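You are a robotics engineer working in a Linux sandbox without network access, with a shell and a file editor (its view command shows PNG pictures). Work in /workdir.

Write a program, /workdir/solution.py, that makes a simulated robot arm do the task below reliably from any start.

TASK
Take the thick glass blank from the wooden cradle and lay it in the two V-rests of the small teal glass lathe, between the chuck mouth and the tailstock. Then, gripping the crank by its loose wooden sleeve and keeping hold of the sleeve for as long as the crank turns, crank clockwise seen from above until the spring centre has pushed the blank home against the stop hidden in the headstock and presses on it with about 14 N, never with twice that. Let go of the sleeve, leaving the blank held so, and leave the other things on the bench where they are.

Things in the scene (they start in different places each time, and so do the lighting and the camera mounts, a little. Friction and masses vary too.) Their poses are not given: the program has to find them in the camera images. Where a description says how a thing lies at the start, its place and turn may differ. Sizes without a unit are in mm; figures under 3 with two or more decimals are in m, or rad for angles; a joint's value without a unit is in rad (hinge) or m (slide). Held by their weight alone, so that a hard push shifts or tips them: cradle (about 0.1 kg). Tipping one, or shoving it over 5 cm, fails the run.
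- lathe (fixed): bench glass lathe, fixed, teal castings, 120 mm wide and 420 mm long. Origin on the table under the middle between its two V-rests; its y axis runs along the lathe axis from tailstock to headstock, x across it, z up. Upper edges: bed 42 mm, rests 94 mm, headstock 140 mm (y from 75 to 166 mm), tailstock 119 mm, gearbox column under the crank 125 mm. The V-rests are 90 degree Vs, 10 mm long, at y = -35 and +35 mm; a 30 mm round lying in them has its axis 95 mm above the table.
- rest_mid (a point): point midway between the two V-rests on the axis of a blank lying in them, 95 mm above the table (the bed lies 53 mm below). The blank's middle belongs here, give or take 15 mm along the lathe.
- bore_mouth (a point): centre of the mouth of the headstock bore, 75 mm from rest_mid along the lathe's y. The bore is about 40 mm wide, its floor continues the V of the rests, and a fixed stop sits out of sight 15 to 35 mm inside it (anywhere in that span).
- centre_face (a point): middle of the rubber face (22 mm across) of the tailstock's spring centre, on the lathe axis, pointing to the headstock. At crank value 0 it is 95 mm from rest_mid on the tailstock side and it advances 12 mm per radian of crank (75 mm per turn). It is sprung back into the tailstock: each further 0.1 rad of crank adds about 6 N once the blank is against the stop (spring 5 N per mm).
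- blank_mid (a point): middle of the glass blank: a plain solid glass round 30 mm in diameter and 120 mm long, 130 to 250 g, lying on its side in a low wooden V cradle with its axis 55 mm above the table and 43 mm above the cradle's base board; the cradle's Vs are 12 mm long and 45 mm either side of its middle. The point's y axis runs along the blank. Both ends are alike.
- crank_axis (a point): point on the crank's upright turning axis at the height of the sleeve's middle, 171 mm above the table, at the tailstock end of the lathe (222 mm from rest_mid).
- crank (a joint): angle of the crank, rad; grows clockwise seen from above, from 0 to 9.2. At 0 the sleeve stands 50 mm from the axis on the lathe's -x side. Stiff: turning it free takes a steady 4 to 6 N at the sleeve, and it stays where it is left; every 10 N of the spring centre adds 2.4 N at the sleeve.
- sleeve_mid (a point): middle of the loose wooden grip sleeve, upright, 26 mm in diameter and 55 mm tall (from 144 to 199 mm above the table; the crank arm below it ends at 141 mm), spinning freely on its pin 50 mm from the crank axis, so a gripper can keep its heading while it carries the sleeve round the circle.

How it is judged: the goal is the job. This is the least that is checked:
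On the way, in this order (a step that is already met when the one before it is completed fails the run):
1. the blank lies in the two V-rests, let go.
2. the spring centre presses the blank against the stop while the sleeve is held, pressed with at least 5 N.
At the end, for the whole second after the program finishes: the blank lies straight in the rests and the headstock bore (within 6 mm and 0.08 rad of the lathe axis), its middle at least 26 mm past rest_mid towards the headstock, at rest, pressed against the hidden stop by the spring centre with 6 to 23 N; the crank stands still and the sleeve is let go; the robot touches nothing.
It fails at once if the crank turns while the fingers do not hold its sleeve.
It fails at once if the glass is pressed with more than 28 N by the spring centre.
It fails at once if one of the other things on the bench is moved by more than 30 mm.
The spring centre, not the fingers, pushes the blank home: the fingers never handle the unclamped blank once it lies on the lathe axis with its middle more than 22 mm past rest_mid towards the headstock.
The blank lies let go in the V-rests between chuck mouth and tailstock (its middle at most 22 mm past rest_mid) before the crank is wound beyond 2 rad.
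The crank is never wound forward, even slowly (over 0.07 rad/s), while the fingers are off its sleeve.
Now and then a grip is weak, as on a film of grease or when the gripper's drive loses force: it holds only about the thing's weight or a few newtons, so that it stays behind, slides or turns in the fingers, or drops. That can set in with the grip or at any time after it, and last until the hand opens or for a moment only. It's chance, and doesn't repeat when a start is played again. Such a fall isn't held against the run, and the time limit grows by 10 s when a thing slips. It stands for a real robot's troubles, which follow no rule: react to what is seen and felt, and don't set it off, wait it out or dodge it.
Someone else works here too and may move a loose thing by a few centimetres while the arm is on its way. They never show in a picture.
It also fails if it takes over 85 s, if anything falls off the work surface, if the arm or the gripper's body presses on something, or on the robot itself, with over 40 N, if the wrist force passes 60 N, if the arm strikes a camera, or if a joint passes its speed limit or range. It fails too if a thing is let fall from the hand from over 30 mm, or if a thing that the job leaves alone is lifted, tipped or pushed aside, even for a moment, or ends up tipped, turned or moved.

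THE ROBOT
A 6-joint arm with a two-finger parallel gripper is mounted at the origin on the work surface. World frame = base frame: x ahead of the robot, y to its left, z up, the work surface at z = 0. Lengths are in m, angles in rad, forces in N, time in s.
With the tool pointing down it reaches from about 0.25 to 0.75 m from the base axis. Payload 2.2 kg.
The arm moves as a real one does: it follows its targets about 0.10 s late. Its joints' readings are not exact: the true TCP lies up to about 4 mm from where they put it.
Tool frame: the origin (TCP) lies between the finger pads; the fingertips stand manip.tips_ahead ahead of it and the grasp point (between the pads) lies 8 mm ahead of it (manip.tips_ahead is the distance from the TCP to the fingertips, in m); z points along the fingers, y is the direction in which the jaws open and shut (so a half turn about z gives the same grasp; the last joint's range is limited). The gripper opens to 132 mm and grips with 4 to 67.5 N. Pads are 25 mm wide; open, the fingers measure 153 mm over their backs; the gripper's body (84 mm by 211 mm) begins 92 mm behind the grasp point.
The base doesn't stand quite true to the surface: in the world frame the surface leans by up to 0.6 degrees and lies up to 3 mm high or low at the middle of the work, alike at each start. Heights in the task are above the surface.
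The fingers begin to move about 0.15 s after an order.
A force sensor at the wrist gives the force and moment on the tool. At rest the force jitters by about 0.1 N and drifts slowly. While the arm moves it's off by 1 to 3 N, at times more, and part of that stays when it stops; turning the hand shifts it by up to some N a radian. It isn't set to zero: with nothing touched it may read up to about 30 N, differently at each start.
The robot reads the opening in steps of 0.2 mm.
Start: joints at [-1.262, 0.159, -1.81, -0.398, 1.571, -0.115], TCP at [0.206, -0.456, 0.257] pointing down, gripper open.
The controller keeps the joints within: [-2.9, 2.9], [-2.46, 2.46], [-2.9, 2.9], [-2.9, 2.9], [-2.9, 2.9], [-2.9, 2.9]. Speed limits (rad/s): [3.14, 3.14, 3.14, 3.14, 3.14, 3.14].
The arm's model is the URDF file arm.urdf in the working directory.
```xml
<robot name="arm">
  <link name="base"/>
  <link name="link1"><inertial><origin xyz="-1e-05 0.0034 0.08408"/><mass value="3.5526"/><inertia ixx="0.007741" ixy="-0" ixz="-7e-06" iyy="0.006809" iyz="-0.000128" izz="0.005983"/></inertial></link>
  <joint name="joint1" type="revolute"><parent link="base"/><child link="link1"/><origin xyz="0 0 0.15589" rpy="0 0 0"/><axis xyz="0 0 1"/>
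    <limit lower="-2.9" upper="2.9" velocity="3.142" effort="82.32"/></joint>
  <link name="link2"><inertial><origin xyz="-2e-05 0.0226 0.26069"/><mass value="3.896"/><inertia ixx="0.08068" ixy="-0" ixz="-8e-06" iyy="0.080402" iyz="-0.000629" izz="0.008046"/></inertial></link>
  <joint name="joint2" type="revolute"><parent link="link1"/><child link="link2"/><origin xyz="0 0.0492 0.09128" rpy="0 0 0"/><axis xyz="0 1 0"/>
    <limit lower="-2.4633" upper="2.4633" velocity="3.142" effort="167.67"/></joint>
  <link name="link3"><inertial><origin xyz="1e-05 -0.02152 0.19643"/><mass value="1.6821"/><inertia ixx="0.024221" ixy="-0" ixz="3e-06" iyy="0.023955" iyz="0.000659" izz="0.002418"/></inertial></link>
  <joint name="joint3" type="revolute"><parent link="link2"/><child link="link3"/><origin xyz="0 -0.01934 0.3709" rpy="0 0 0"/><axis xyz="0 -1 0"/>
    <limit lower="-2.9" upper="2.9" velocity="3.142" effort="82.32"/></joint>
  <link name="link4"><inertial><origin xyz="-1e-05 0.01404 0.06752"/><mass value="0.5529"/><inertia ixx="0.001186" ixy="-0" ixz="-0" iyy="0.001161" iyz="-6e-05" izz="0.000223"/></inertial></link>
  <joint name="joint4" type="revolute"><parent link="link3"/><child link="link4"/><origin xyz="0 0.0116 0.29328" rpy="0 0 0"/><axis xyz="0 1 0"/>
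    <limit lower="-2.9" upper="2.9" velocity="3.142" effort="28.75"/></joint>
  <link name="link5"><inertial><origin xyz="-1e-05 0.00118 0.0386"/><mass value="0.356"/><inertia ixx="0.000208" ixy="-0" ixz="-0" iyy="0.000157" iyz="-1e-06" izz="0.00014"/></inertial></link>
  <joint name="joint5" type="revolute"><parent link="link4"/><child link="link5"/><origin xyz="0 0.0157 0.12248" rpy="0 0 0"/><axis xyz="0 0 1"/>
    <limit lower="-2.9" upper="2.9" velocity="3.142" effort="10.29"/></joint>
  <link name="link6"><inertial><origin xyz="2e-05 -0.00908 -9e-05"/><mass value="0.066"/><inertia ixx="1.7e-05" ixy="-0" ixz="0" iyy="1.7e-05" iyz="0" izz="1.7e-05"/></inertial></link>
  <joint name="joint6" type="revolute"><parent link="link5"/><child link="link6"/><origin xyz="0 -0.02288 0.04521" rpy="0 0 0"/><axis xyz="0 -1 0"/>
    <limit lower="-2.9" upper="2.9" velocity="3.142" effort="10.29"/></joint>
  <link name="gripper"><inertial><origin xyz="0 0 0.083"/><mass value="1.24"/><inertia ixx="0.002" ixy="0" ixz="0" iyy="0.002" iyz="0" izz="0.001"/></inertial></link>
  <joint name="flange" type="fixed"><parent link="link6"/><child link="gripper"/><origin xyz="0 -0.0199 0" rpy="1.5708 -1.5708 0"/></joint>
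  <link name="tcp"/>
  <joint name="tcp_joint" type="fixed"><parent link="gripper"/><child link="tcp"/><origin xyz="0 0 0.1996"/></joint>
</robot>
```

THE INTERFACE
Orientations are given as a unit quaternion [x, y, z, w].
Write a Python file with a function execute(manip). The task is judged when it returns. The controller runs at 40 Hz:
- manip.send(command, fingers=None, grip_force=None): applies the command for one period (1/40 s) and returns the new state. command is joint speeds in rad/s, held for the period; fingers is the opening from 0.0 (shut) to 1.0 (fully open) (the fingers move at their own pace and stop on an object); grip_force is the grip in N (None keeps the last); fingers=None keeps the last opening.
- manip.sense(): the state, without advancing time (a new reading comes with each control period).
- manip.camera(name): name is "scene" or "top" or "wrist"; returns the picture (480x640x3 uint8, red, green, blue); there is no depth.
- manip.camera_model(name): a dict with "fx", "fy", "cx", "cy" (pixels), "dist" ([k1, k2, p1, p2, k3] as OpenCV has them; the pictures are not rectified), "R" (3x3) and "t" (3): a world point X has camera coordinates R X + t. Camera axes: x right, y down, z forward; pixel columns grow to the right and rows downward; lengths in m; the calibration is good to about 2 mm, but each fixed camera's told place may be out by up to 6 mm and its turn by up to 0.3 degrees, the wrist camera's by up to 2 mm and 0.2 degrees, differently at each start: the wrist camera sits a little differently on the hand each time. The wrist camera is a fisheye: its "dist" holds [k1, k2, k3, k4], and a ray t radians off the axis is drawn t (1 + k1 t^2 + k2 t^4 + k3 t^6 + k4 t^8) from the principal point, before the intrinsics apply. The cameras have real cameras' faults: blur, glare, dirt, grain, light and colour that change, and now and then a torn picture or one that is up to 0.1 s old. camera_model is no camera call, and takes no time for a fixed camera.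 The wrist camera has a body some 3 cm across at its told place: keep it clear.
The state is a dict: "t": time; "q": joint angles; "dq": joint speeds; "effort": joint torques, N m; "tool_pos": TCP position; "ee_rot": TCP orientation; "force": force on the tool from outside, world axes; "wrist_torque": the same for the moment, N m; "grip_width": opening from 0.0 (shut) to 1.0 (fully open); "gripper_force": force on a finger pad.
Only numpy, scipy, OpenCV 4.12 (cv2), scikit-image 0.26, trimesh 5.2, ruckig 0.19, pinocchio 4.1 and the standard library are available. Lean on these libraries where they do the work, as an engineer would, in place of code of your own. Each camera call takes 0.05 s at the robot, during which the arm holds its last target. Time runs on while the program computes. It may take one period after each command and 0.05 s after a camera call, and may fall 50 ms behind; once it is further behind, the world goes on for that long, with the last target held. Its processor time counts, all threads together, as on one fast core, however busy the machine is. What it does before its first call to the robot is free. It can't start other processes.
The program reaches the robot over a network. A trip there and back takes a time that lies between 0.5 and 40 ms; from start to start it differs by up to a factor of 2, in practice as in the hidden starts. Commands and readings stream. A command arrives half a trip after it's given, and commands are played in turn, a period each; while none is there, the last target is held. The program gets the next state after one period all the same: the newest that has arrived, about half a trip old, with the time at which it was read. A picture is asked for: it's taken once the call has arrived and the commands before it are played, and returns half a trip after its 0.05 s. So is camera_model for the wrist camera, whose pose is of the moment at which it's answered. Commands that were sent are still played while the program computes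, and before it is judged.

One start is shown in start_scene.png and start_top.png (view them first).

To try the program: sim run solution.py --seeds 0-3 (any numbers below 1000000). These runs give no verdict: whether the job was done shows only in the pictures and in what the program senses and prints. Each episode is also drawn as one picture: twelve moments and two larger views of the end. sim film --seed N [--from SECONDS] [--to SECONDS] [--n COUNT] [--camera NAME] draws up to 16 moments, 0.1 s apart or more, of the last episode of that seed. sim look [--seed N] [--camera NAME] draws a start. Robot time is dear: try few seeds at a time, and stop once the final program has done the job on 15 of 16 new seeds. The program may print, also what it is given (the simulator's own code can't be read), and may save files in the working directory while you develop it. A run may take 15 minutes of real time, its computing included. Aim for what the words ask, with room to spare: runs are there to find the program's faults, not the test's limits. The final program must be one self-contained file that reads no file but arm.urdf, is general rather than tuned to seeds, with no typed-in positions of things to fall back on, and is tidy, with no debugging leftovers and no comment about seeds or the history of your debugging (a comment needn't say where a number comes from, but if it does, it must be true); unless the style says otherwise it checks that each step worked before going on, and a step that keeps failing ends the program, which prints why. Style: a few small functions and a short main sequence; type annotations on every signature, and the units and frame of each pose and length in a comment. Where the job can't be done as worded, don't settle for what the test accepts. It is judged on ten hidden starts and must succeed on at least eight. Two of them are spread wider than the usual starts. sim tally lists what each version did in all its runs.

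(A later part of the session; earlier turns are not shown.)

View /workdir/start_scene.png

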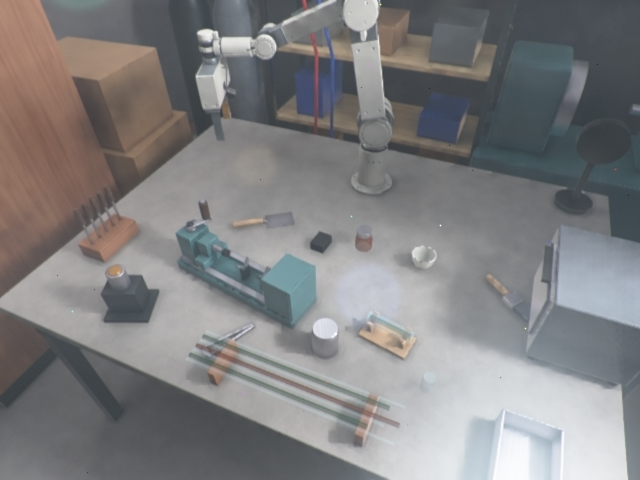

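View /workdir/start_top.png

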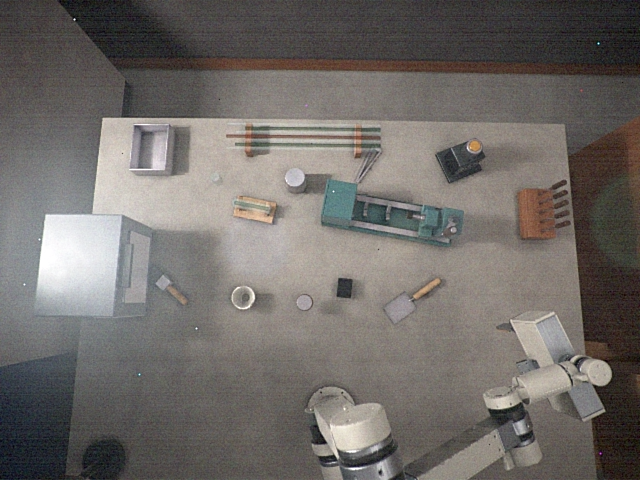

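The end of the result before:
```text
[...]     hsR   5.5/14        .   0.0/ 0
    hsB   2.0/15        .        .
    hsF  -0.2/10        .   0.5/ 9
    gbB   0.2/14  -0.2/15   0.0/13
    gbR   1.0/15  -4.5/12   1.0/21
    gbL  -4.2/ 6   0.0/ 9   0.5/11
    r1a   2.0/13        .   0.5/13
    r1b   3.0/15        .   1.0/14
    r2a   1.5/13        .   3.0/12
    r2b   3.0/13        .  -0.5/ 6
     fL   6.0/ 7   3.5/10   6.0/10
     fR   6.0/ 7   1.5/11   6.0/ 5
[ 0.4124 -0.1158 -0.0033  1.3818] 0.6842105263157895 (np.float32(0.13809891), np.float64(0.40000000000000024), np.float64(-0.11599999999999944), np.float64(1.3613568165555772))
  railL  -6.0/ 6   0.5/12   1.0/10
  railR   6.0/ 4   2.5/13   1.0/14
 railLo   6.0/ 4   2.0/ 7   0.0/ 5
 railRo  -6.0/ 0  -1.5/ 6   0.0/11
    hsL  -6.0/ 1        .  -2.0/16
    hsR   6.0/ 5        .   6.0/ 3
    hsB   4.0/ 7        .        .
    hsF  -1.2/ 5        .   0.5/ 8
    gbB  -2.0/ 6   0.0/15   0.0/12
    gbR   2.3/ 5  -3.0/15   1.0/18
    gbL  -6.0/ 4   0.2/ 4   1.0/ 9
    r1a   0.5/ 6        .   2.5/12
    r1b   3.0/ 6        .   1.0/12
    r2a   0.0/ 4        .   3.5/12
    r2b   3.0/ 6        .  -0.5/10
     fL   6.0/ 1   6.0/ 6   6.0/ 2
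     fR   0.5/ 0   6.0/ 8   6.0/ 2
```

```bash
cd /workdir; cat > dev/part2.py <<'E'


# ---------------------------------------------------------------- the things on the bench

# Sizes that the task doesn't give were measured in wrist pictures.
LATHE_EDGES: list[Edge] = [
    (-0.031, 0.06, -0.031, -0.125, 0.042), (0.031, -0.125, 0.031, 0.06, 0.042),  # rails, inside
    (-0.052, -0.125, -0.052, 0.06, 0.042), (0.052, 0.06, 0.052, -0.125, 0.042),  # rails, outside
    (-0.056, 0.16, -0.056, 0.08, 0.14), (0.056, 0.08, 0.056, 0.16, 0.14),  # headstock
    (0.05, 0.166, -0.05, 0.166, 0.14), (-0.05, 0.075, 0.05, 0.075, 0.14),
    (-0.035, -0.252, 0.035, -0.252, 0.125),  # gearbox
    (0.0375, -0.248, 0.0375, -0.2, 0.125), (-0.0375, -0.2, -0.0375, -0.248, 0.125),
    (-0.02, -0.029, 0.02, -0.029, 0.085), (0.02, -0.041, -0.02, -0.041, 0.085),  # V-rests
    (-0.02, 0.041, 0.02, 0.041, 0.085), (0.02, 0.029, -0.02, 0.029, 0.085)]
CRADLE_PARTS: list[list[Patch]] = [  # the two halves of the base board
    [(0.0, 0.05, -0.08, 0.08, -1), (0.0, 0.012, -0.08, 0.08, 0), (0.012, 0.035, -0.065, 0.065, 1)],
    [(-0.05, 0.0, -0.08, 0.08, -1), (-0.012, 0.0, -0.08, 0.08, 0), (-0.035, -0.012, -0.065, 0.065, 1)]]
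CORE_PARTS: list[list[Patch]] = [  # the green core of the blank against its sides and its ends
    [(-0.004, 0.004, -0.054, 0.054, 1), (0.007, 0.014, -0.054, 0.054, -1)],
    [(-0.004, 0.004, -0.054, 0.054, 1), (-0.014, -0.007, -0.054, 0.054, -1)],
    [(-0.004, 0.004, 0.02, 0.054, 1), (-0.005, 0.005, 0.058, 0.076, -1)],
    [(-0.004, 0.004, -0.054, -0.02, 1), (-0.005, 0.005, -0.076, -0.058, -1)]]
CORE_EDGES: list[Edge] = [(-0.005, 0.054, -0.005, -0.054, 0.0), (0.005, -0.054, 0.005, 0.054, 0.0),
                          (0.004, 0.056, -0.004, 0.056, 0.0), (-0.004, -0.056, 0.004, -0.056, 0.0)]
CAP_EDGES: list[Edge] = [(*0.009 * unit(a + 0.2)[:2], *0.009 * unit(a - 0.2)[:2], 0.0)  # steel cap on the sleeve
                         for a in np.arange(16) * np.pi / 8]

# Lathe frame, m.
AXIS_Z, CRADLE_AXIS_Z, BLANK_RADIUS = 0.095, 0.055, 0.015
CRANK_AXIS, CRANK_RADIUS, CAP_Z = (0.0, -0.222, 0.171), 0.05, 0.201
REACH = (0.24, 0.76)  # m from the base axis


def reachable(points: Array) -> Array:
    radius = np.linalg.norm(points[..., :2], axis=-1)
    return (radius > REACH[0]) & (radius < REACH[1]) & (points[..., 0] > 0.1)


def bench_grid(z: float) -> Array:
    """World points (m) 4 mm apart over the arm's reach ahead, at height z."""
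    return level_grid(np.array([0.0, 0.0, z]), REACH[1] + 0.04, 0.004)[:, 215:]


def spot_lathe(top: View) -> Array:
    """Rough pose of the lathe: the largest teal blob, whose solid end is the headstock."""
    grid = bench_grid(AXIS_Z)
    teal = cv2.GaussianBlur(colour_map(top, grid, TEAL), (0, 0), 1.0)
    mask = (teal > 0.5 * np.percentile(teal, 98.5)).astype(np.uint8)
    _, labels, stats, _ = cv2.connectedComponentsWithStats(cv2.morphologyEx(mask, cv2.MORPH_CLOSE, np.ones((5, 5))))
    for label in 1 + np.argsort(-stats[1:, cv2.CC_STAT_AREA]):
        points = grid[(labels == label) & (mask > 0)]
        centre, size, degrees = cv2.minAreaRect(points[:, :2].astype(np.float32))
        if 0.36 < max(size) < 0.5 and 0.08 < min(size) < 0.18:
            pose = np.array([*centre, 0.0, np.radians(degrees + 90 * (size[1] > size[0]))])
            along = to_local(pose, points)[:, 1]
            pose[3] += np.pi * (np.sum(along < -0.12) > np.sum(along > 0.12))
            return np.append(to_world(pose, [0.0, 0.043, 0.0]), pose[3])
    raise Failure("the lathe is not to be seen")


def spot_cradle(views: Sequence[View], tried: Sequence[Array]) -> Array:
    """Rough pose of the blank in its cradle: the best match of the board away from places tried."""
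    grid = bench_grid(0.012)
    wood = sum(np.clip(colour_map(view, grid, WOOD), 0, 0.15) for view in views)
    allowed = reachable(grid)
    for place in tried:
        allowed &= np.linalg.norm(grid[..., :2] - place[:2], axis=-1) > 0.06
    pose, _ = match(wood, grid, CRADLE_PARTS, np.arange(18) * np.pi / 18, allowed)
    return np.array([pose[0], pose[1], CRADLE_AXIS_Z, pose[3]])


def find_blank(view: View, near: Array, radius: float, channel: Sequence[float]) -> Array | None:
    """Pose of the blank's middle, if it lies level at near's height within radius (m) of near."""
    grid = level_grid(near, radius + 0.07, 0.002)
    allowed = np.linalg.norm(grid - near[:3], axis=-1) < radius
    pose, contrast = match(colour_map(view, grid, channel), grid, CORE_PARTS, np.arange(30) * np.pi / 30, allowed)
    pose, share = fit_edges([view], pose, CORE_EDGES, channel, (0.006, 0.004), 1e-4)
    print("find_blank", pose, contrast, share)  # DEV
    return pose if contrast > 0.012 and share > 0.6 else None


def sleeve_point(lathe: Array, angle: float) -> Array:
    """World position (m) of the sleeve's middle at a crank angle."""
    return to_world(lathe, CRANK_AXIS) + CRANK_RADIUS * outward(lathe, angle)


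def outward(lathe: Array, angle: float) -> Array:
    """World direction from the crank axis to the sleeve at a crank angle."""
    return unit(lathe[3] + np.pi / 2 - angle)


def crank_angle(lathe: Array, sleeve: Array, near: float) -> float:
    """The crank angle closest to near that puts the sleeve at a world position (m)."""
    x, y, _ = to_local(lathe, sleeve[:3]) - CRANK_AXIS
    return near + wrap(np.arctan2(y, -x) - near)


def spot_sleeve(views: Sequence[View], lathe: Array, angles: Array) -> float:
    """Of the given crank angles, the one at which all views show dark red wood."""
    shell = np.array([0.009 * unit(a) + [0, 0, z] for a in np.arange(8) * np.pi / 4 for z in (-0.02, 0.0, 0.02)])
    points = np.array([sleeve_point(lathe, angle) + shell for angle in angles])
    scores = np.sum([np.nan_to_num(sample(view, points, BROWN)).mean(axis=1) for view in views], axis=0)
    return float(angles[scores.argmax()])


def find_cap(view: View, lathe: Array, near: Array, radius: float) -> Array | None:
    """World position (m) of the cap on top of the sleeve, if it is within radius (m) of near."""
    grid = level_grid(np.array([near[0], near[1], lathe[2] + CAP_Z]), radius + 0.015, 0.001)
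    distance = np.linalg.norm(level_grid(np.zeros(3), 0.013, 0.001), axis=-1)
    ring, cap = (distance > 0.0095) & (distance < 0.0125), distance < 0.0075
    scores = cv2.filter2D(colour_map(view, grid, BROWN), -1, ring / ring.sum() - cap / cap.sum())[15:-15, 15:-15]
    peak = grid[15:-15, 15:-15][np.unravel_index(scores.argmax(), scores.shape)]
    pose, share = fit_edges([view], np.append(peak, 0.0), CAP_EDGES, BROWN, (0.003,), 1e-4)
    print("find_cap", pose, scores.max(), share)  # DEV
    return pose[:3] if scores.max() > 0.04 and share > 0.5 else None
E
sed -i 's/^TEAL, WOOD, RED = .*/TEAL, WOOD, BROWN = (-1.0, 0.7, 0.3), (1.0, 0.0, -1.0), (0.8, -1.1, -0.1)/; s/^HAND_ROW = 305/HAND_ROW = 310/' dev/part1.py
cat dev/part1.py dev/part2.py > dev/t.py; cat >> dev/t.py <<'E'
import pickle,glob,time
np.set_printoptions(precision=4,suppress=True,linewidth=150)
def T(f,*a):
    t=time.process_time(); r=f(*a); print('   ',f.__name__,r,'%.2fs'%(time.process_time()-t)); return r
cv2.setNumThreads(1)
for f in sorted(glob.glob('data/p2_*')):
    sh,L,C=pickle.load(open(f,'rb')); V=[make_view(s[2],s[1],s[0]=='wrist') for s in sh]; print(f)
    l=T(spot_lathe,V[0]); c=T(spot_cradle,V[:2],[]); 
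    l,s=T(fit_edges,V[2:4],l,LATHE_EDGES,TEAL,[.016,.008,.004],.004)
    a=T(spot_sleeve,V[2:4],l,np.arange(-.3,2.3,.03)); k=T(find_cap,V[2],l,sleeve_point(l,a),.012)
    if k is not None: print('    cap',to_local(l,k),np.linalg.norm(to_local(l,k)[:2]-CRANK_AXIS[:2]),crank_angle(l,k,0))
    for v in V[4:]: T(find_blank,v,np.array([C[1],C[2],.055]),.06,GREEN)
d=pickle.load(open(glob.glob('data/p0_*')[0],'rb')); m=d['top'][0]
for i in [1,2,3]+list(range(5,17)):
    v=make_view([cv2.imread('pics/look_%d.png'%i)[:,:,::-1]],m,False); print(spot_lathe(v),spot_cradle([v],[]))
E
python dev/t.py
```

```text
data/p2_1799222207178.pkl
    spot_lathe [0.5897 0.066  0.     1.4537] 0.01s
    spot_cradle [0.472  0.26   0.055  1.7453] 0.13s
    fit_edges (array([ 0.5972,  0.0608, -0.0029,  1.4841]), 0.825) 0.02s
    spot_sleeve 0.5699999999999992 0.00s
find_cap [ 0.538  -0.1272  0.1981 -5.8157] 0.22742078 1.0
    find_cap [ 0.538  -0.1272  0.1981] 0.01s
    cap [-0.0428 -0.1924  0.201 ] 0.05201922405037519 0.6050734975699719
find_blank [0.472  0.2605 0.055  1.7792] 0.04709469899535179 1.0
    find_blank [0.472  0.2605 0.055  1.7792] 0.19s
find_blank [0.4716 0.2598 0.055  1.7777] 0.053369734436273575 1.0
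    find_blank [0.4716 0.2598 0.055  1.7777] 0.19s
data/p2_1799222207879.pkl
    spot_lathe [ 0.4365 -0.0994  0.      1.6374] 0.01s
    spot_cradle [0.48   0.376  0.055  1.2217] 0.13s
    fit_edges (array([ 0.4361, -0.1   ,  0.0001,  1.68  ]), 0.8152866242038217) 0.02s
    spot_sleeve 0.629999999999999 0.00s
find_cap [ 0.4155 -0.2927  0.2011  0.4228] 0.25897515 1.0
    find_cap [ 0.4155 -0.2927  0.2011] 0.00s
    cap [-0.0416 -0.1893  0.201 ] 0.05285445910328765 0.6659460560468786
find_blank [0.4772 0.3711 0.055  1.3612] 0.036578718572854996 1.0
    find_blank [0.4772 0.3711 0.055  1.3612] 0.19s
find_blank [0.477  0.3712 0.055  1.3552] 0.040594976395368576 1.0
    find_blank [0.477  0.3712 0.055  1.3552] 0.18s
data/p2_1799222207914.pkl
    spot_lathe [0.5413 0.0374 0.     1.6214] 0.01s
    spot_cradle [ 0.372  -0.3     0.055   1.3963] 0.13s
    fit_edges (array([ 0.5501,  0.0391, -0.0009,  1.6847]), 0.8343949044585988) 0.02s
    spot_sleeve 0.5399999999999991 0.00s
find_cap [ 0.528  -0.1595  0.2001 -5.9082] 0.2504179 1.0
    find_cap [ 0.528  -0.1595  0.2001] 0.01s
    cap [-0.0446 -0.1948  0.201 ] 0.05219666398407965 0.5478022736543702
find_blank [ 0.3875 -0.3108  0.055   0.2974] 0.0044563026167452335 0.55
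    find_blank None 0.19s
find_blank [ 0.4057 -0.3383  0.055   2.8552] 0.003304976038634777 0.4
    find_blank None 0.19s
data/p2_1799222208723.pkl
    spot_lathe [ 0.4713 -0.0274  0.      1.4758] 0.01s
    spot_cradle [0.42   0.448  0.055  1.2217] 0.13s
    fit_edges (array([ 0.4815, -0.0277, -0.0008,  1.5199]), 0.8152866242038217) 0.02s
    spot_sleeve 0.5399999999999991 0.00s
find_cap [ 0.4264 -0.2201  0.2002 -0.4993] 0.25871557 1.0
    find_cap [ 0.4264 -0.2201  0.2002] 0.01s
    cap [-0.0452 -0.1949  0.201 ] 0.05270968371776176 0.5395712522896234
find_blank [0.4233 0.4439 0.055  1.0528] 0.044283799827098846 1.0
    find_blank [0.4233 0.4439 0.055  1.0528] 0.18s
find_blank [0.4231 0.4434 0.055  1.0511] 0.05335032939910889 1.0
    find_blank [0.4231 0.4434 0.055  1.0511] 0.18s
data/p2_1799222221010.pkl
    spot_lathe [ 0.3996 -0.1201  0.      1.3597] 0.01s
    spot_cradle [0.42   0.268  0.055  1.2217] 0.15s
    fit_edges (array([ 0.4122, -0.1156, -0.0027,  1.3828]), 0.8079470198675497) 0.03s
    spot_sleeve 0.059999999999999665 0.00s
find_cap [ 0.3194 -0.3191  0.1983  0.4315] 0.24472329 1.0
    find_cap [ 0.3194 -0.3191  0.1983] 0.01s
    cap [-0.0531 -0.2173  0.201 ] 0.053328930567202906 0.08767969218643801
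find_blank [0.4244 0.293  0.055  1.1133] 0.04416552931070328 1.0
    find_blank [0.4244 0.293  0.055  1.1133] 0.19s
find_blank [0.4245 0.2932 0.055  1.1134] 0.05459892377257347 1.0
    find_blank [0.4245 0.2932 0.055  1.1134] 0.18s
data/p2_1799222223713.pkl
    spot_lathe [0.5851 0.0586 0.     1.4494] 0.01s
    spot_cradle [0.448  0.38   0.055  1.5708] 0.14s
    fit_edges (array([0.5946, 0.0484, 0.    , 1.5239]), 0.8287292817679558) 0.03s
    spot_sleeve -0.3 0.00s
find_cap [ 0.5238 -0.1979  0.201   0.    ] 0.0 0.0
    find_cap None 0.00s
find_blank [0.4453 0.3784 0.055  1.6136] 0.04672548919916153 1.0
    find_blank [0.4453 0.3784 0.055  1.6136] 0.18s
find_blank [0.4448 0.3786 0.055  1.6084] 0.055926207453012466 1.0
    find_blank [0.4448 0.3786 0.055  1.6084] 0.17s
[ 0.4743 -0.1307  0.      1.3521] [0.448  0.348  0.055  2.0944]
[0.5733 0.1217 0.     1.7295] [0.436  0.224  0.055  1.7453]
[ 0.4924 -0.0902  0.      1.3734] [0.58   0.352  0.055  1.7453]
[ 0.5921 -0.0604  0.      1.547 ] [0.424  0.316  0.055  1.2217]
[ 0.5217 -0.0613  0.      1.3734] [0.544  0.296  0.055  1.5708]
[0.5975 0.0621 0.     1.4464] [0.464  0.244  0.055  2.2689]
[ 0.4697 -0.0248  0.      1.4711] [0.424  0.44   0.055  1.0472]
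[0.4557 0.0034 0.     1.4165] [0.5    0.256  0.055  1.3963]
[0.5438 0.0445 0.     1.5925] [0.44   0.36   0.055  1.2217]
[ 0.4337 -0.1047  0.      1.6657] [0.32   0.492  0.055  2.4435]
[0.5265 0.0645 0.     1.3909] [0.62   0.36   0.055  2.2689]
[ 0.4101 -0.1374  0.      1.3734] [0.42   0.256  0.055  1.0472]
[0.5752 0.0432 0.     1.3961] [0.452  0.292  0.055  0.8727]
[0.5908 0.0439 0.     1.4877] [0.456  0.36   0.055  1.7453]
[ 0.5256 -0.0218  0.      1.6615] [0.628  0.28   0.055  1.9199]
```

```bash
cd /workdir; cat dev/part1.py dev/part2.py > dev/t.py; cat >> dev/t.py <<'E'
import pickle,glob,time
np.set_printoptions(precision=4,suppress=True,linewidth=150)
o=[]
for f in sorted(glob.glob('data/p2_*')):
    sh,L,C=pickle.load(open(f,'rb')); V=[make_view(s[2],s[1],s[0]=='wrist') for s in sh]
    g=bench_grid(.012); o.append(np.vstack([np.clip(colour_map(v,g,WOOD),0,.15)[::-1]*1700 for v in V[:2]]))
cv2.imwrite('data/g0.png',cv2.resize(np.hstack(o).astype(np.uint8),None,fx=1.5,fy=1.5))
sh,_=pickle.load(open('data/p1.pkl','rb'))
V=[make_view(s[3],s[2],True) for s in sh[:11]]
for idx in ([0,1,2,3],[4,5,6],[7,8,9,10]):
    p,s=fit_edges([V[i] for i in idx],np.array([.476,-.132,0,1.39]),LATHE_EDGES,TEAL,[.008,.004,.003],.01); print(p,s)
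    c=np.append(sleeve_point(p,.53)+[0,0,.03],0)
    c,s=fit_edges([V[i] for i in idx if i<8],c,CAP_EDGES,BROWN,[.004,.003,.003],.02); print('cap',to_local(p,c[:3]),s,np.linalg.norm(to_local(p,c[:3])[:2]-CRANK_AXIS[:2]))
    c=np.append(to_world(p,[0,-.222,.148]),0)
    c,s=fit_edges([V[i] for i in idx if i<8],c,[tuple(np.array(e)*1.1) for e in CAP_EDGES],(.3,.3,.3),[.004,.003,.003],.02); print('hub',to_local(p,c[:3]),s)
E
python dev/t.py
```

View /workdir/data/g0.png

```text
[ 0.4768 -0.1307 -0.0003  1.3729] 0.8514056224899599
cap [-0.0459 -0.1986  0.2038] 0.875 0.05150860434232717
hub [-0.0009 -0.2231  0.1451] 0.703125
[ 0.4729 -0.1314  0.0007  1.3842] 0.6970588235294117
cap [-0.047  -0.198   0.2029] 0.875 0.05272211682483886
hub [-0.002  -0.224   0.1437] 0.625
[ 0.4744 -0.1349 -0.0001  1.3827] 0.7955182072829131
cap [-0.0471 -0.1976  0.2021] 1.0 0.053075197790752225
hub [-0.0026 -0.2223  0.1492] 0.75
```

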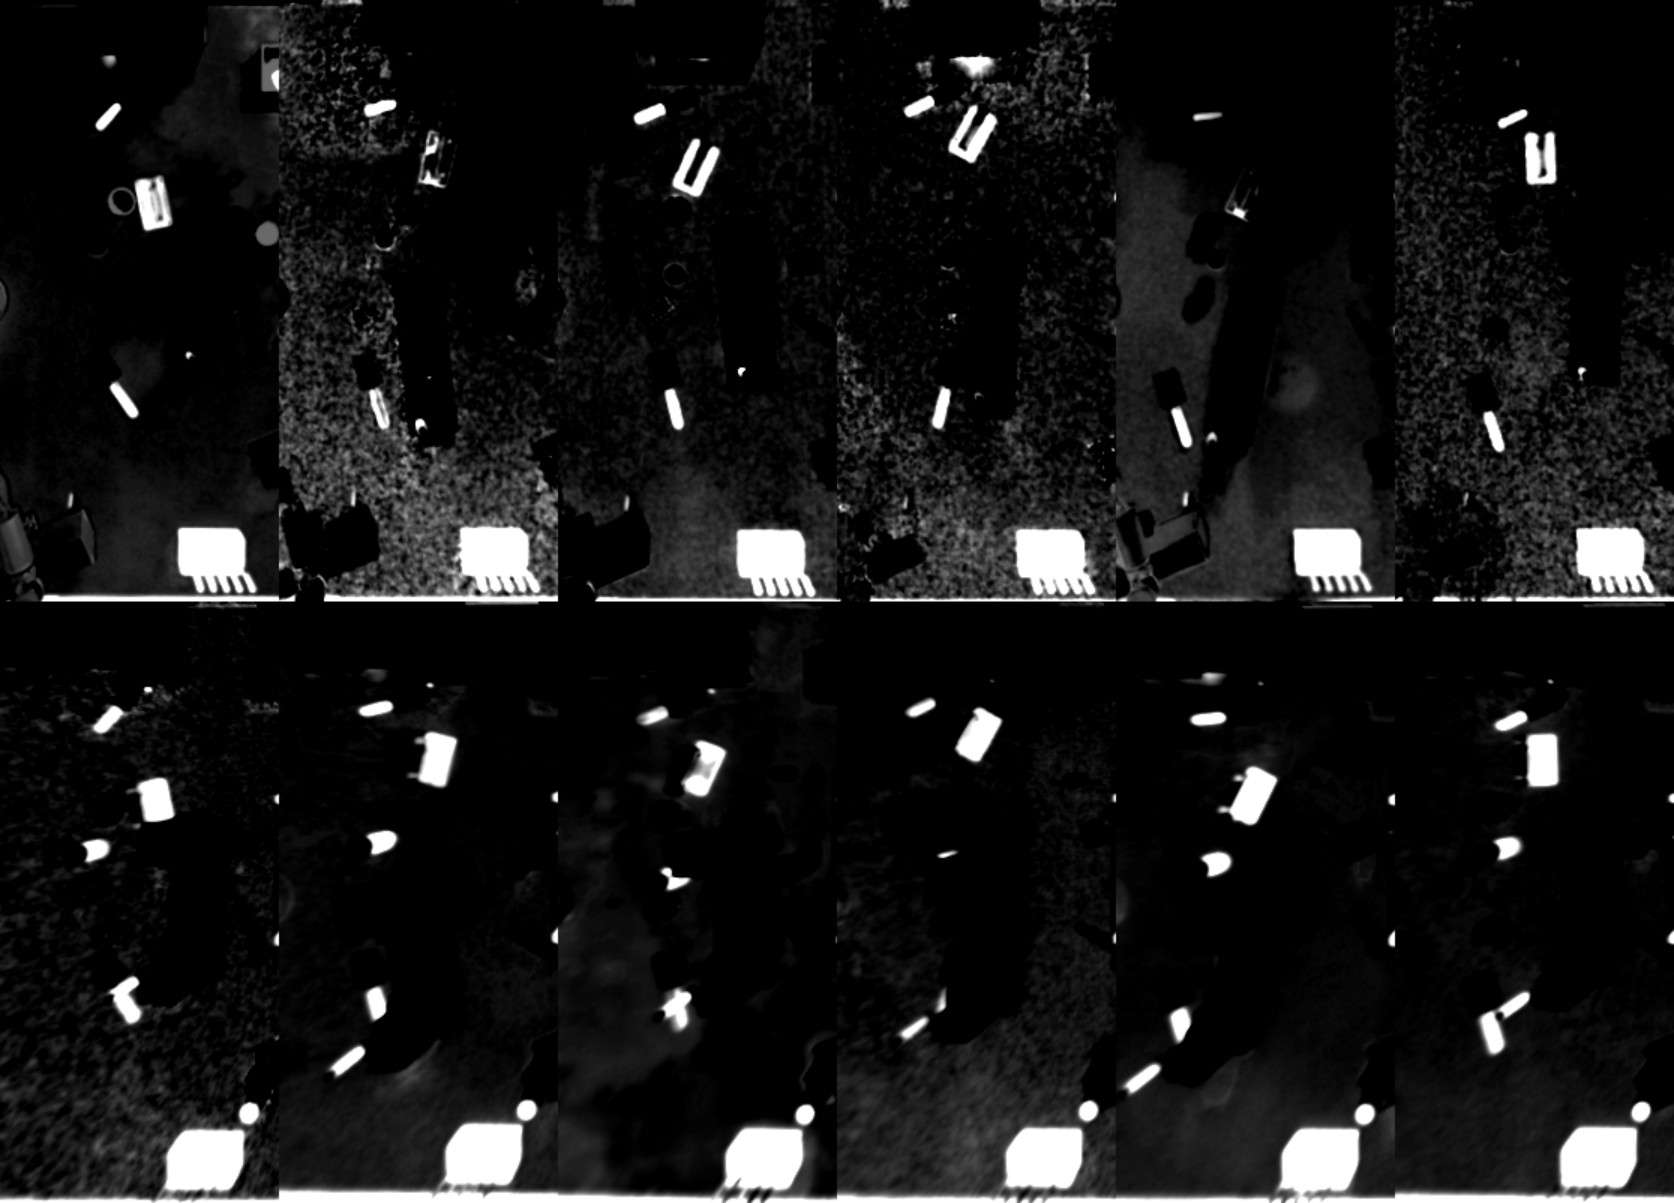

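```bash
cd /workdir; cat dev/part1.py dev/part2.py > dev/t.py; cat >> dev/t.py <<'E'
import pickle,glob,time
np.set_printoptions(precision=4,suppress=True,linewidth=150)
o=[]
for f in sorted(glob.glob('data/p2_*')):
    sh,L,C=pickle.load(open(f,'rb')); V=[make_view(s[2],s[1],s[0]=='wrist') for s in sh]
    g=bench_grid(.012); W=[np.clip(colour_map(v,g,WOOD),0,.15) for v in V[:2]]
    print([match(w,g,CRADLE_PARTS,np.arange(18)*np.pi/18,reachable(g)&al) for w in W+[sum(W)] for al in (g[...,1]>0,g[...,1]<0)])
    if '7914' in f: cv2.imwrite('data/g0.png',np.hstack([cv2.resize(np.dstack([W[0]*1700,W[1]*1700,W[1]*0])[::-1].astype(np.uint8),None,fx=2.4,fy=2.4),np.vstack([sh[0][2][0],sh[1][2][0],np.zeros((2,640,3),np.uint8)])[...,::-1]]))
E
python dev/t.py
```

View /workdir/data/g0.png

```text
[(array([0.468 , 0.26  , 0.012 , 1.7453]), 0.09924709796905518), (array([ 0.392 , -0.252 ,  0.012 ,  1.5708]), 0.042048048228025436), (array([0.472 , 0.276 , 0.012 , 1.9199]), 0.09550081193447113), (array([ 0.4   , -0.264 ,  0.012 ,  1.5708]), 0.06777392327785492), (array([0.472 , 0.26  , 0.012 , 1.7453]), 0.18009339272975922), (array([ 0.396 , -0.268 ,  0.012 ,  1.5708]), 0.10590603202581406)]
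[(array([0.324 , 0.52  , 0.012 , 2.4435]), 0.03640710934996605), (array([ 0.332 , -0.276 ,  0.012 ,  1.2217]), 0.04011784866452217), (array([0.48  , 0.38  , 0.012 , 1.3963]), 0.10146959871053696), (array([ 0.324 , -0.264 ,  0.012 ,  0.6981]), 0.050767019391059875), (array([0.48  , 0.376 , 0.012 , 1.2217]), 0.1186184361577034), (array([ 0.332 , -0.288 ,  0.012 ,  2.2689]), 0.07716590911149979)]
[(array([0.424 , 0.352 , 0.012 , 1.0472]), 0.0757145807147026), (array([ 0.368 , -0.288 ,  0.012 ,  2.4435]), 0.0432339571416378), (array([0.456 , 0.352 , 0.012 , 1.0472]), 0.07478265464305878), (array([ 0.376 , -0.292 ,  0.012 ,  1.2217]), 0.06314010918140411), (array([0.428 , 0.36  , 0.012 , 1.0472]), 0.0915105938911438), (array([ 0.372 , -0.3   ,  0.012 ,  1.3963]), 0.10417135059833527)]
[(array([0.416 , 0.444 , 0.012 , 1.0472]), 0.07732563465833664), (array([ 0.336 , -0.288 ,  0.012 ,  0.6981]), 0.04357509687542915), (array([0.436 , 0.448 , 0.012 , 1.0472]), 0.11652544140815735), (array([ 0.264 , -0.364 ,  0.012 ,  1.5708]), 0.028683384880423546), (array([0.42  , 0.448 , 0.012 , 1.2217]), 0.12962737679481506), (array([ 0.296 , -0.328 ,  0.012 ,  0.8727]), 0.04822404682636261)]
[(array([0.396 , 0.276 , 0.012 , 1.2217]), 0.012900634668767452), (array([ 0.244 , -0.344 ,  0.012 ,  2.4435]), 0.038362953811883926), (array([0.424 , 0.288 , 0.012 , 1.2217]), 0.08617358654737473), (array([ 0.212 , -0.336 ,  0.012 ,  0.6981]), 0.050695959478616714), (array([0.42  , 0.268 , 0.012 , 1.2217]), 0.09073516726493835), (array([ 0.252 , -0.344 ,  0.012 ,  2.4435]), 0.07827185094356537)]
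[(array([0.448 , 0.38  , 0.012 , 1.7453]), 0.09712497144937515), (array([ 0.328 , -0.352 ,  0.012 ,  2.4435]), 0.04442794993519783), (array([0.452 , 0.38  , 0.012 , 1.7453]), 0.091693215072155), (array([ 0.32  , -0.352 ,  0.012 ,  2.2689]), 0.05846639722585678), (array([0.448 , 0.38  , 0.012 , 1.5708]), 0.17900978028774261), (array([ 0.32  , -0.348 ,  0.012 ,  2.4435]), 0.09336663782596588)]
```

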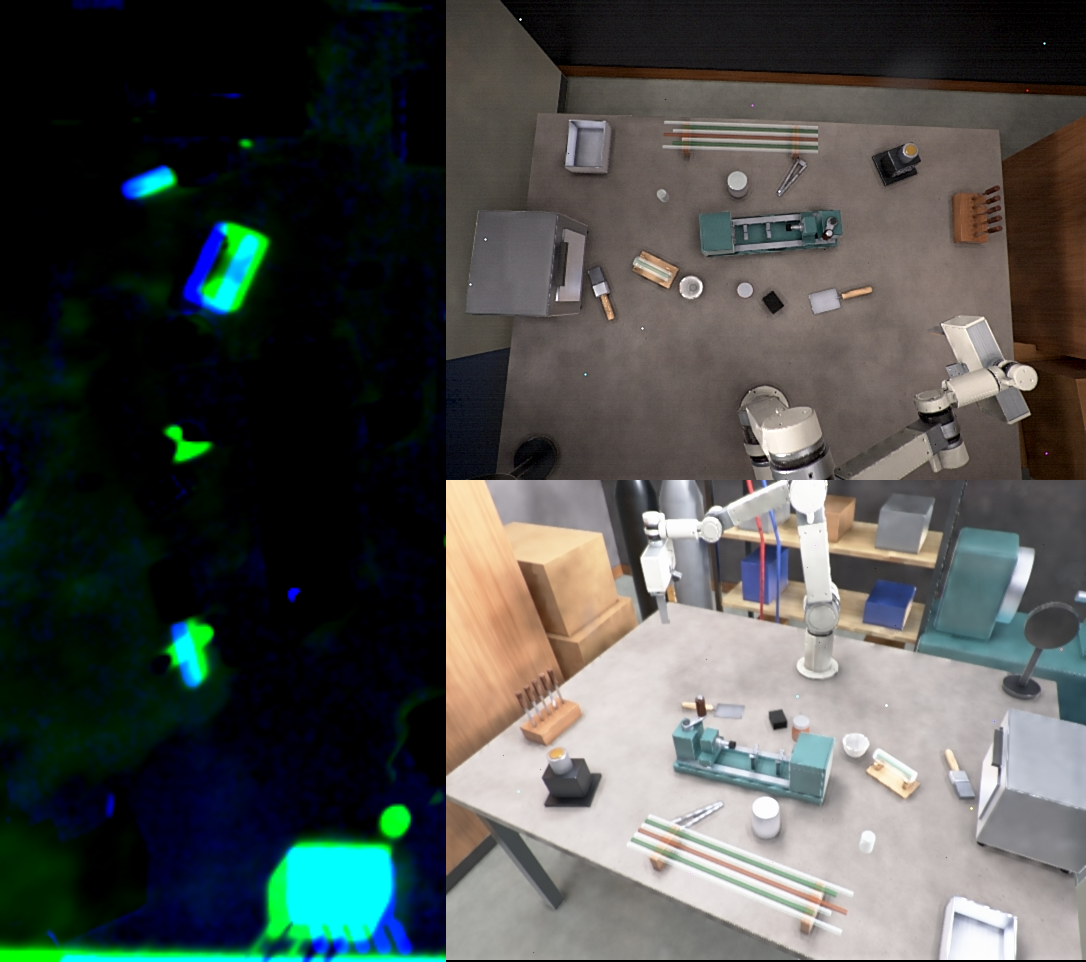

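```bash
cd /workdir; python - <<'E'
import re
s=open('dev/part2.py').read()
a=s.index('CRADLE_PARTS:'); b=s.index('CORE_PARTS:')
s=s[:a]+'''CRADLE_PARTS: list[list[Patch]] = [  # the quarters of the base board against the table beside them
    [(*sorted((x * 0.012, x * 0.035)), *sorted((0.0, y * 0.065)), 1),
     (*sorted((x * 0.04, x * 0.055)), *sorted((0.0, y * 0.065)), -1)] for x in (-1, 1) for y in (-1, 1)]
'''+s[b:]
a=s.index('    wood = sum('); b=s.index('    return np.array([pose[0], pose[1], CRADLE_AXIS_Z')
s=s[:a]+'''    allowed = reachable(grid)
    for place in tried:
        allowed &= np.linalg.norm(grid[..., :2] - place[:2], axis=-1) > 0.07
    pose, _ = max((match(np.clip(colour_map(view, grid, WOOD), 0, 0.15), grid, CRADLE_PARTS,
                         np.arange(15) * np.pi / 15, allowed) for view in views), key=lambda found: found[1])
'''+s[b:]
s=s.replace('0.05, 0.201','0.05, 0.203')
open('dev/part2.py','w').write(s)
E
cat dev/part1.py dev/part2.py > dev/t.py; cat >> dev/t.py <<'E'
import pickle,glob,time
np.set_printoptions(precision=3,suppress=True,linewidth=150)
for f in sorted(glob.glob('data/p2_*')):
    sh,L,C=pickle.load(open(f,'rb')); V=[make_view(s[2],s[1],s[0]=='wrist') for s in sh]
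    g=bench_grid(.012); W=[np.clip(colour_map(v,g,WOOD),0,.15) for v in V[:2]]
    print([round(match(w,g,CRADLE_PARTS,np.arange(15)*np.pi/15,reachable(g)&al)[1],3) for w in W for al in (g[...,1]>0,g[...,1]<0)],spot_cradle(V[:2],[]))
E
python dev/t.py
cat > dev/part3.py <<'E'


# ---------------------------------------------------------------- the arm

DT = 1 / 40
FULL_OPENING = 0.132  # m
GRASP_AHEAD = 0.008  # m from the TCP to the grasp point
CAMERA_OFFSET = 0.07  # m from the TCP to the wrist camera along tool x
TRAVEL_Z = 0.25  # m, TCP height at which the fingertips clear the sleeve
WRIST_RANGE = 2.8  # rad, usable range of the last joint


class Arm:
    """Streams hand poses (TCP in m and heading in rad, world frame; tool pointing down)."""

    def __init__(self, manip: Any) -> None:
        self.model = pin.buildModelFromUrdf("arm.urdf")
        self.data, self.tcp = self.model.createData(), self.model.getFrameId("tcp")
        self.manip, self.state = manip, manip.sense()
        self.joints = np.array(self.state["q"])
        frame = self.frame(self.joints)
        self.pose = np.append(frame.translation, np.arctan2(frame.rotation[1, 0], frame.rotation[0, 0]))
        self.opening, self.grip = FULL_OPENING, 20.0  # as ordered, m and N
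        self.zero = np.array(self.state["force"])
        self.forces = [self.zero]

    def frame(self, joints: Array) -> pin.SE3:
        pin.framesForwardKinematics(self.model, self.data, joints)
        return self.data.oMf[self.tcp]

    def step(self, pose: Array) -> None:
        """Order a hand pose for one period."""
        rotation, joints = np.array([unit(pose[3]), unit(pose[3] - np.pi / 2), [0, 0, -1.0]]).T, self.joints.copy()
        for _ in range(2):
            frame = self.frame(joints)
            error = np.append(pose[:3] - frame.translation, pin.log3(rotation @ frame.rotation.T))
            jacobian = pin.computeFrameJacobian(self.model, self.data, joints, self.tcp, pin.LOCAL_WORLD_ALIGNED)
            joints += np.linalg.solve(jacobian, error)
        speeds = (joints - self.joints) / DT
        if np.abs(speeds).max() > 2.9 or np.any(np.abs(joints) > self.model.upperPositionLimit - 0.02):
            raise Failure("a pose is out of the arm's reach")
        self.state = self.manip.send(speeds, fingers=self.opening / FULL_OPENING, grip_force=self.grip)
        self.joints, self.pose = joints, np.array(pose)
        self.forces.append(np.array(self.state["force"]))

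    def move(self, goal: Array, speed: float = 0.35, stop: Callable[[], bool] | None = None) -> bool:
        """Go smoothly and straight to a hand pose at a mean speed (m/s); False if stop() cut it short."""
        start = self.pose
        distance, turn = np.linalg.norm(goal[:3] - start[:3]), abs(goal[3] - start[3])
        count = int(max(distance / speed, 1.6 * np.sqrt(distance), turn / 1.1, 0.2) / DT)
        for u in np.arange(1, count + 1) / count:
            self.step(start + (goal - start) * u**3 * (10 - 15 * u + 6 * u**2))
            if stop and stop():
                return False
        return True

    def rise(self, z: float, speed: float = 0.25, stop: Callable[[], bool] | None = None) -> bool:
        """Move straight up or down to a TCP height (m)."""
        return self.move(np.array([*self.pose[:2], z, self.pose[3]]), speed, stop)

    def wait(self, seconds: float) -> None:
        for _ in range(round(seconds / DT)):
            self.step(self.pose)

    def tare(self) -> None:
        """Take the force now felt at rest as zero."""
        self.wait(0.2)
        self.zero = np.mean(self.forces[-6:], axis=0)

    def force(self, periods: int = 3) -> Array:
        """Mean force (N, world axes) on the tool over the last periods, less the tare."""
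        return np.mean(self.forces[-periods:], axis=0) - self.zero

    def width(self) -> float:
        """Finger opening, m."""
        return self.state["grip_width"] * FULL_OPENING

    def open(self, opening: float) -> None:
        """Bring the fingers to an opening (m) and wait for them."""
        self.opening = opening
        for _ in range(60):
            self.step(self.pose)
            if abs(self.width() - opening) < 0.003:
                return
        raise Failure("the fingers do not open")

    def close(self, grip: float) -> None:
        """Shut the fingers with a grip (N), yielding along the jaws so that they centre on the thing."""
        self.opening, self.grip, widths = 0.0, grip, []
        jaws = unit(self.pose[3] - np.pi / 2)
        while len(widths) < 20 or (widths[-8] - widths[-1] > 0.0005 and len(widths) < 80):
            self.step(self.pose + np.append(jaws * give(self.force(1) @ jaws), 0.0))
            widths.append(self.width())

    def holds(self, diameter: float) -> bool:
        """Whether the shut fingers stand apart by a diameter (m)."""
        return abs(self.width() - diameter) < 0.004

    def look(self, camera: str = "wrist", settle: float = 0.3, count: int = 3) -> View:
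        self.wait(settle)
        frames = [self.manip.camera(camera) for _ in range(count)]
        return make_view(frames, self.manip.camera_model(camera), camera == "wrist")

    def heading_for(self, point: Array, line: float, wanted: float | None = None) -> float:
        """The hand heading along a line's heading, nearest the wanted one, that the wrist allows at point."""
        wanted = self.pose[3] if wanted is None else wanted
        base = np.arctan2(point[1], point[0]) - np.arcsin(0.057 / np.linalg.norm(point[:2]))
        options = [h for h in wrap(line) + np.pi * np.arange(-2, 3) if abs(base - h) < WRIST_RANGE]
        return min(options, key=lambda h: abs(h - wanted))


def give(force: Array | float) -> Array | float:
    """The step (m) by which the hand yields to a force (N) in one period."""
    return np.clip(force * 0.0008, -0.01, 0.01) * DT


def hand_pose(point: Array, z: float, heading: float) -> Array:
    """Hand pose with the TCP over a world point (m) at height z (m)."""
    return np.array([point[0], point[1], z, heading])


# ---------------------------------------------------------------- surveying

def measure_lathe(arm: Arm, rough: Array) -> tuple[Array, float]:
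    """Pose of the lathe and the crank's angle, from wrist pictures over the gearbox and the rests."""
    heading = arm.heading_for(rough, rough[3])
    views = []
    for y in (-0.21, -0.04):
        camera = to_world(rough, [0.0, y, 0.0])
        arm.move(hand_pose(camera - CAMERA_OFFSET * unit(heading), TRAVEL_Z, heading))
        views.append(arm.look())
    lathe, share = fit_edges(views, rough, LATHE_EDGES, TEAL, (0.018, 0.012, 0.006, 0.004), 0.004)
    print("lathe", rough, lathe, share)  # DEV
    if share < 0.55:
        raise Failure("the lathe's edges don't fit the wrist pictures")
    return lathe, spot_sleeve(views, lathe, np.arange(-0.2, 2.2, 0.03))


def seek_cradle(arm: Arm, fixed_views: Sequence[View], lathe: Array) -> Array:
    """Pose of the blank in its cradle, each likely place checked with the wrist camera."""
    tried: list[Array] = []
    for _ in range(3):
        tried.append(spot_cradle(fixed_views, tried) + [0, 0, lathe[2], 0])
        arm.move(hand_pose(tried[-1], TRAVEL_Z, arm.heading_for(tried[-1], tried[-1][3])))
        blank = find_blank(arm.look(), tried[-1], 0.09, GREEN)
        if blank is not None:
            return blank
    raise Failure("the blank is not to be seen")


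# ---------------------------------------------------------------- moving the blank

BLANK_OPENING, BLANK_GRIP = 0.056, 40.0  # m, N
CARRY_Z = 0.19  # m, TCP height at which the blank clears the headstock
REST_Y = -0.004  # m, lathe frame: where the blank's middle is laid


def pick(arm: Arm, blank: Array) -> bool:
    arm.opening = BLANK_OPENING
    for _ in range(3):
        heading = arm.heading_for(blank, blank[3])
        arm.move(hand_pose(blank, arm.pose[2], heading))
        arm.rise(blank[2] + 0.065)
        seen = find_blank(arm.look(), blank, 0.07, GREEN)
        if seen is None:
            return False
        moved, blank = np.linalg.norm(seen[:2] - blank[:2]), seen
        if moved < 0.005:
            break
    arm.move(hand_pose(blank, arm.pose[2], arm.heading_for(blank, blank[3])))
    arm.tare()
    if not arm.rise(blank[2] + GRASP_AHEAD, 0.07, lambda: arm.force()[2] > 7):
        return False
    print("at grasp", fit_edges([arm.look()], blank, CORE_EDGES, GREEN, (0.01, 0.004), 1e-4))  # DEV
    arm.tare()
    arm.close(BLANK_GRIP)
    print("closed", arm.width(), arm.state["gripper_force"], arm.force())  # DEV
    return arm.holds(2 * BLANK_RADIUS) and arm.rise(CARRY_Z, 0.15, lambda: not arm.holds(2 * BLANK_RADIUS))


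def place(arm: Arm, lathe: Array) -> bool:
    target = to_world(lathe, [0.0, REST_Y, AXIS_Z])
    lost = lambda: not arm.holds(2 * BLANK_RADIUS)
    if not arm.move(hand_pose(target, CARRY_Z, arm.heading_for(target, lathe[3])), 0.3, lost):
        return False
    seat = target[2] + GRASP_AHEAD
    if not arm.rise(seat + 0.014, 0.12, lost):
        return False
    arm.look()  # DEV
    arm.tare()
    across = axes(lathe[3])[0]
    while arm.force()[2] < 5 and arm.pose[2] > seat - 0.015 and not lost():
        arm.step(arm.pose + np.append(across * give(arm.force(1) @ across) - [0, 0, 0.015 * DT], 0.0))
    print("seated", to_local(lathe, arm.state["tool_pos"]), arm.force())  # DEV
    arm.open(BLANK_OPENING)
    arm.rise(CARRY_Z)
    return True


# ---------------------------------------------------------------- cranking

SLEEVE_DIAMETER, SLEEVE_OPENING, SLEEVE_GRIP = 0.026, 0.06, 40.0  # m, m, N


def grip_sleeve(arm: Arm, lathe: Array, angle: float) -> float:
    arm.opening = SLEEVE_OPENING
    arm.rise(TRAVEL_Z)
    sleeve = sleeve_point(lathe, angle)
    heading = arm.heading_for(sleeve, lathe[3] - angle)
    arm.move(hand_pose(sleeve, TRAVEL_Z - 0.01, heading))
    cap = find_cap(arm.look(), lathe, sleeve, 0.015)
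    if cap is None:
        raise Failure("the sleeve is not to be seen")
    angle = crank_angle(lathe, cap, angle)
    arm.move(hand_pose(cap, arm.pose[2], heading))
    arm.tare()
    arm.rise(sleeve[2] + GRASP_AHEAD, 0.08, lambda: arm.force()[2] > 7)
    find_cap(arm.look(), lathe, cap, 0.015)  # DEV
    arm.tare()
    arm.close(SLEEVE_GRIP)
    print("closed", arm.width(), arm.state["gripper_force"], arm.force(), angle)  # DEV
    return angle


def crank(arm: Arm, lathe: Array, angle: float) -> None:
    speed, loads, log = 0.0, [], []
    centre = arm.pose[:3] - CRANK_RADIUS * outward(lathe, angle)
    while angle < 7.5:
        speed += np.clip((0.6 if angle < 4.7 else 0.15) - speed, -1.5 * DT, 1.5 * DT)
        angle += speed * DT
        radial = outward(lathe, angle)
        centre = centre + radial * give(arm.force(1) @ radial) + [0, 0, give(arm.force(1)[2]) / 2]
        arm.step(np.append(centre + CRANK_RADIUS * radial, arm.pose[3]))
        actual = crank_angle(lathe, arm.state["tool_pos"] - centre + to_world(lathe, CRANK_AXIS), angle)
        loads.append(-arm.force(1) @ outward(lathe, actual + np.pi / 2))
        DEV.append((arm.state["t"], angle, actual, loads[-1], arm.force(1) @ outward(lathe, actual), *centre, lathe[3]))  # DEV
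        if angle > 5.3 and np.mean(loads[-8:]) - np.median(loads[-150:-50]) > 3.3:
            break
    arm.wait(1.0)
    find_cap(arm.look(), lathe, arm.pose, 0.015)  # DEV
    arm.open(SLEEVE_OPENING)
    arm.wait(0.5)
    arm.rise(TRAVEL_Z)
    arm.look()


def execute(manip: Any) -> None:
    arm = Arm(manip)
    try:
        fixed_views = [arm.look(name, 0.0) for name in ("top", "scene")]
        lathe, angle = measure_lathe(arm, spot_lathe(fixed_views[0]))
        blank = seek_cradle(arm, fixed_views, lathe)
        if not (pick(arm, blank) and place(arm, lathe)):
            raise Failure("lost")
        find_blank(arm.look(), np.append(to_world(lathe, [0, 0, AXIS_Z]), lathe[3]), 0.04, GREEN_ON_TEAL)
        crank(arm, lathe, grip_sleeve(arm, lathe, angle))
    except Failure as reason:
        print(f"Stopped: {reason}.")
E
cat > dev/rec.py <<'E'

DEV=[]
_execute=execute
def execute(manip):
    import pickle,time
    np.set_printoptions(precision=4,suppress=True,linewidth=150)
    log=[];shots=[]
    class M:
        tips_ahead=manip.tips_ahead; fr=[]
        def sense(s): return manip.sense()
        def send(s,c,**k):
            r=manip.send(c,**(HOOK(log,k) if 'HOOK' in globals() else k)); log.append((r,k)); return r
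        def camera(s,n):
            im=manip.camera(n); s.fr.append(im); return im
        def camera_model(s,n):
            m=manip.camera_model(n); shots.append((n,m,s.fr,manip.sense())); s.fr=[]; return m
    import builtins
    globals()['print']=lambda *a: builtins.print('%5.1f'%manip.sense()['t'],*a)
    q0=manip.camera_model('top')['t']
    try: _execute(M())
    finally:
        fn='data/run_%d.pkl'%(abs(q0[0]*1e6+q0[1]*1e5)%1e5); builtins.print(fn)
        pickle.dump((log,shots,DEV),open(fn,'wb'))
E
cat > dev/build.sh <<'E'
cd /workdir; cat dev/part1.py dev/part2.py dev/part3.py > dev/all.py; grep -v '# DEV$' dev/all.py > solution.py; cat dev/all.py dev/rec.py > dev/run.py
E
sh dev/build.sh; sim run dev/run.py --seeds 1
```

```text
[0.106, 0.014, 0.094, 0.069] [0.468 0.26  0.055 1.676]
[0.026, 0.029, 0.106, 0.042] [0.48  0.376 0.055 1.466]
[0.08, 0.014, 0.09, 0.06] [0.452 0.356 0.055 1.257]
[0.102, 0.015, 0.131, 0.021] [0.432 0.44  0.055 1.047]
[0.008, 0.033, 0.106, 0.035] [0.416 0.272 0.055 1.047]
[0.119, 0.016, 0.11, 0.061] [0.448 0.376 0.055 1.676]
seed 1: ran (42.26 s, 1.06 s of it while the program computed)
  peaks (forces smoothed over 0.04 s; joint_speed as a share of its limit): {'wrist_N': 52.11, 'joint_speed': 0.54}
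  printed:
      3.6 lathe [0.5731 0.1373 0.     1.7295] [ 0.5883  0.1261 -0.0034  1.7528] 0.877906976744186
      5.3 find_blank [0.4423 0.2424 0.0516 1.7696] 0.06108895689249039 1.0
      6.7 find_blank [0.4415 0.2409 0.0516 1.7623] 0.06783489882946014 1.0
      8.4 at grasp (array([0.4408, 0.2408, 0.0516, 1.7582]), 1.0)
      9.1 closed 0.029332003626473258 39.99827563762665 [-0.8594 -0.0589  1.9077]
     12.6 seated [ 0.0006 -0.004   0.109 ] [-5.871  -1.0455  7.7037]
     14.0 find_blank [0.589  0.124  0.0916 1.7517] 0.055355459451675415 1.0
     15.5 find_cap [ 0.5759 -0.0914  0.1996 -5.7603] 0.19080463 1.0
     17.2 find_cap [ 0.5755 -0.0904  0.1996 -0.4768] 0.24694404 0.9375
     17.9 closed 0.024357570262919313 39.816982448101044 [-31.4507   3.4073  34.1654] 0.19741050306021096
     39.2 find_cap [ 0.5806 -0.0882  0.1996  0.1051] 0.1896431 0.8888888888888888
    data/run_98955.pkl
seed 1 drawn, picture: /workdir/pics/film_9_1.png
1 run
```

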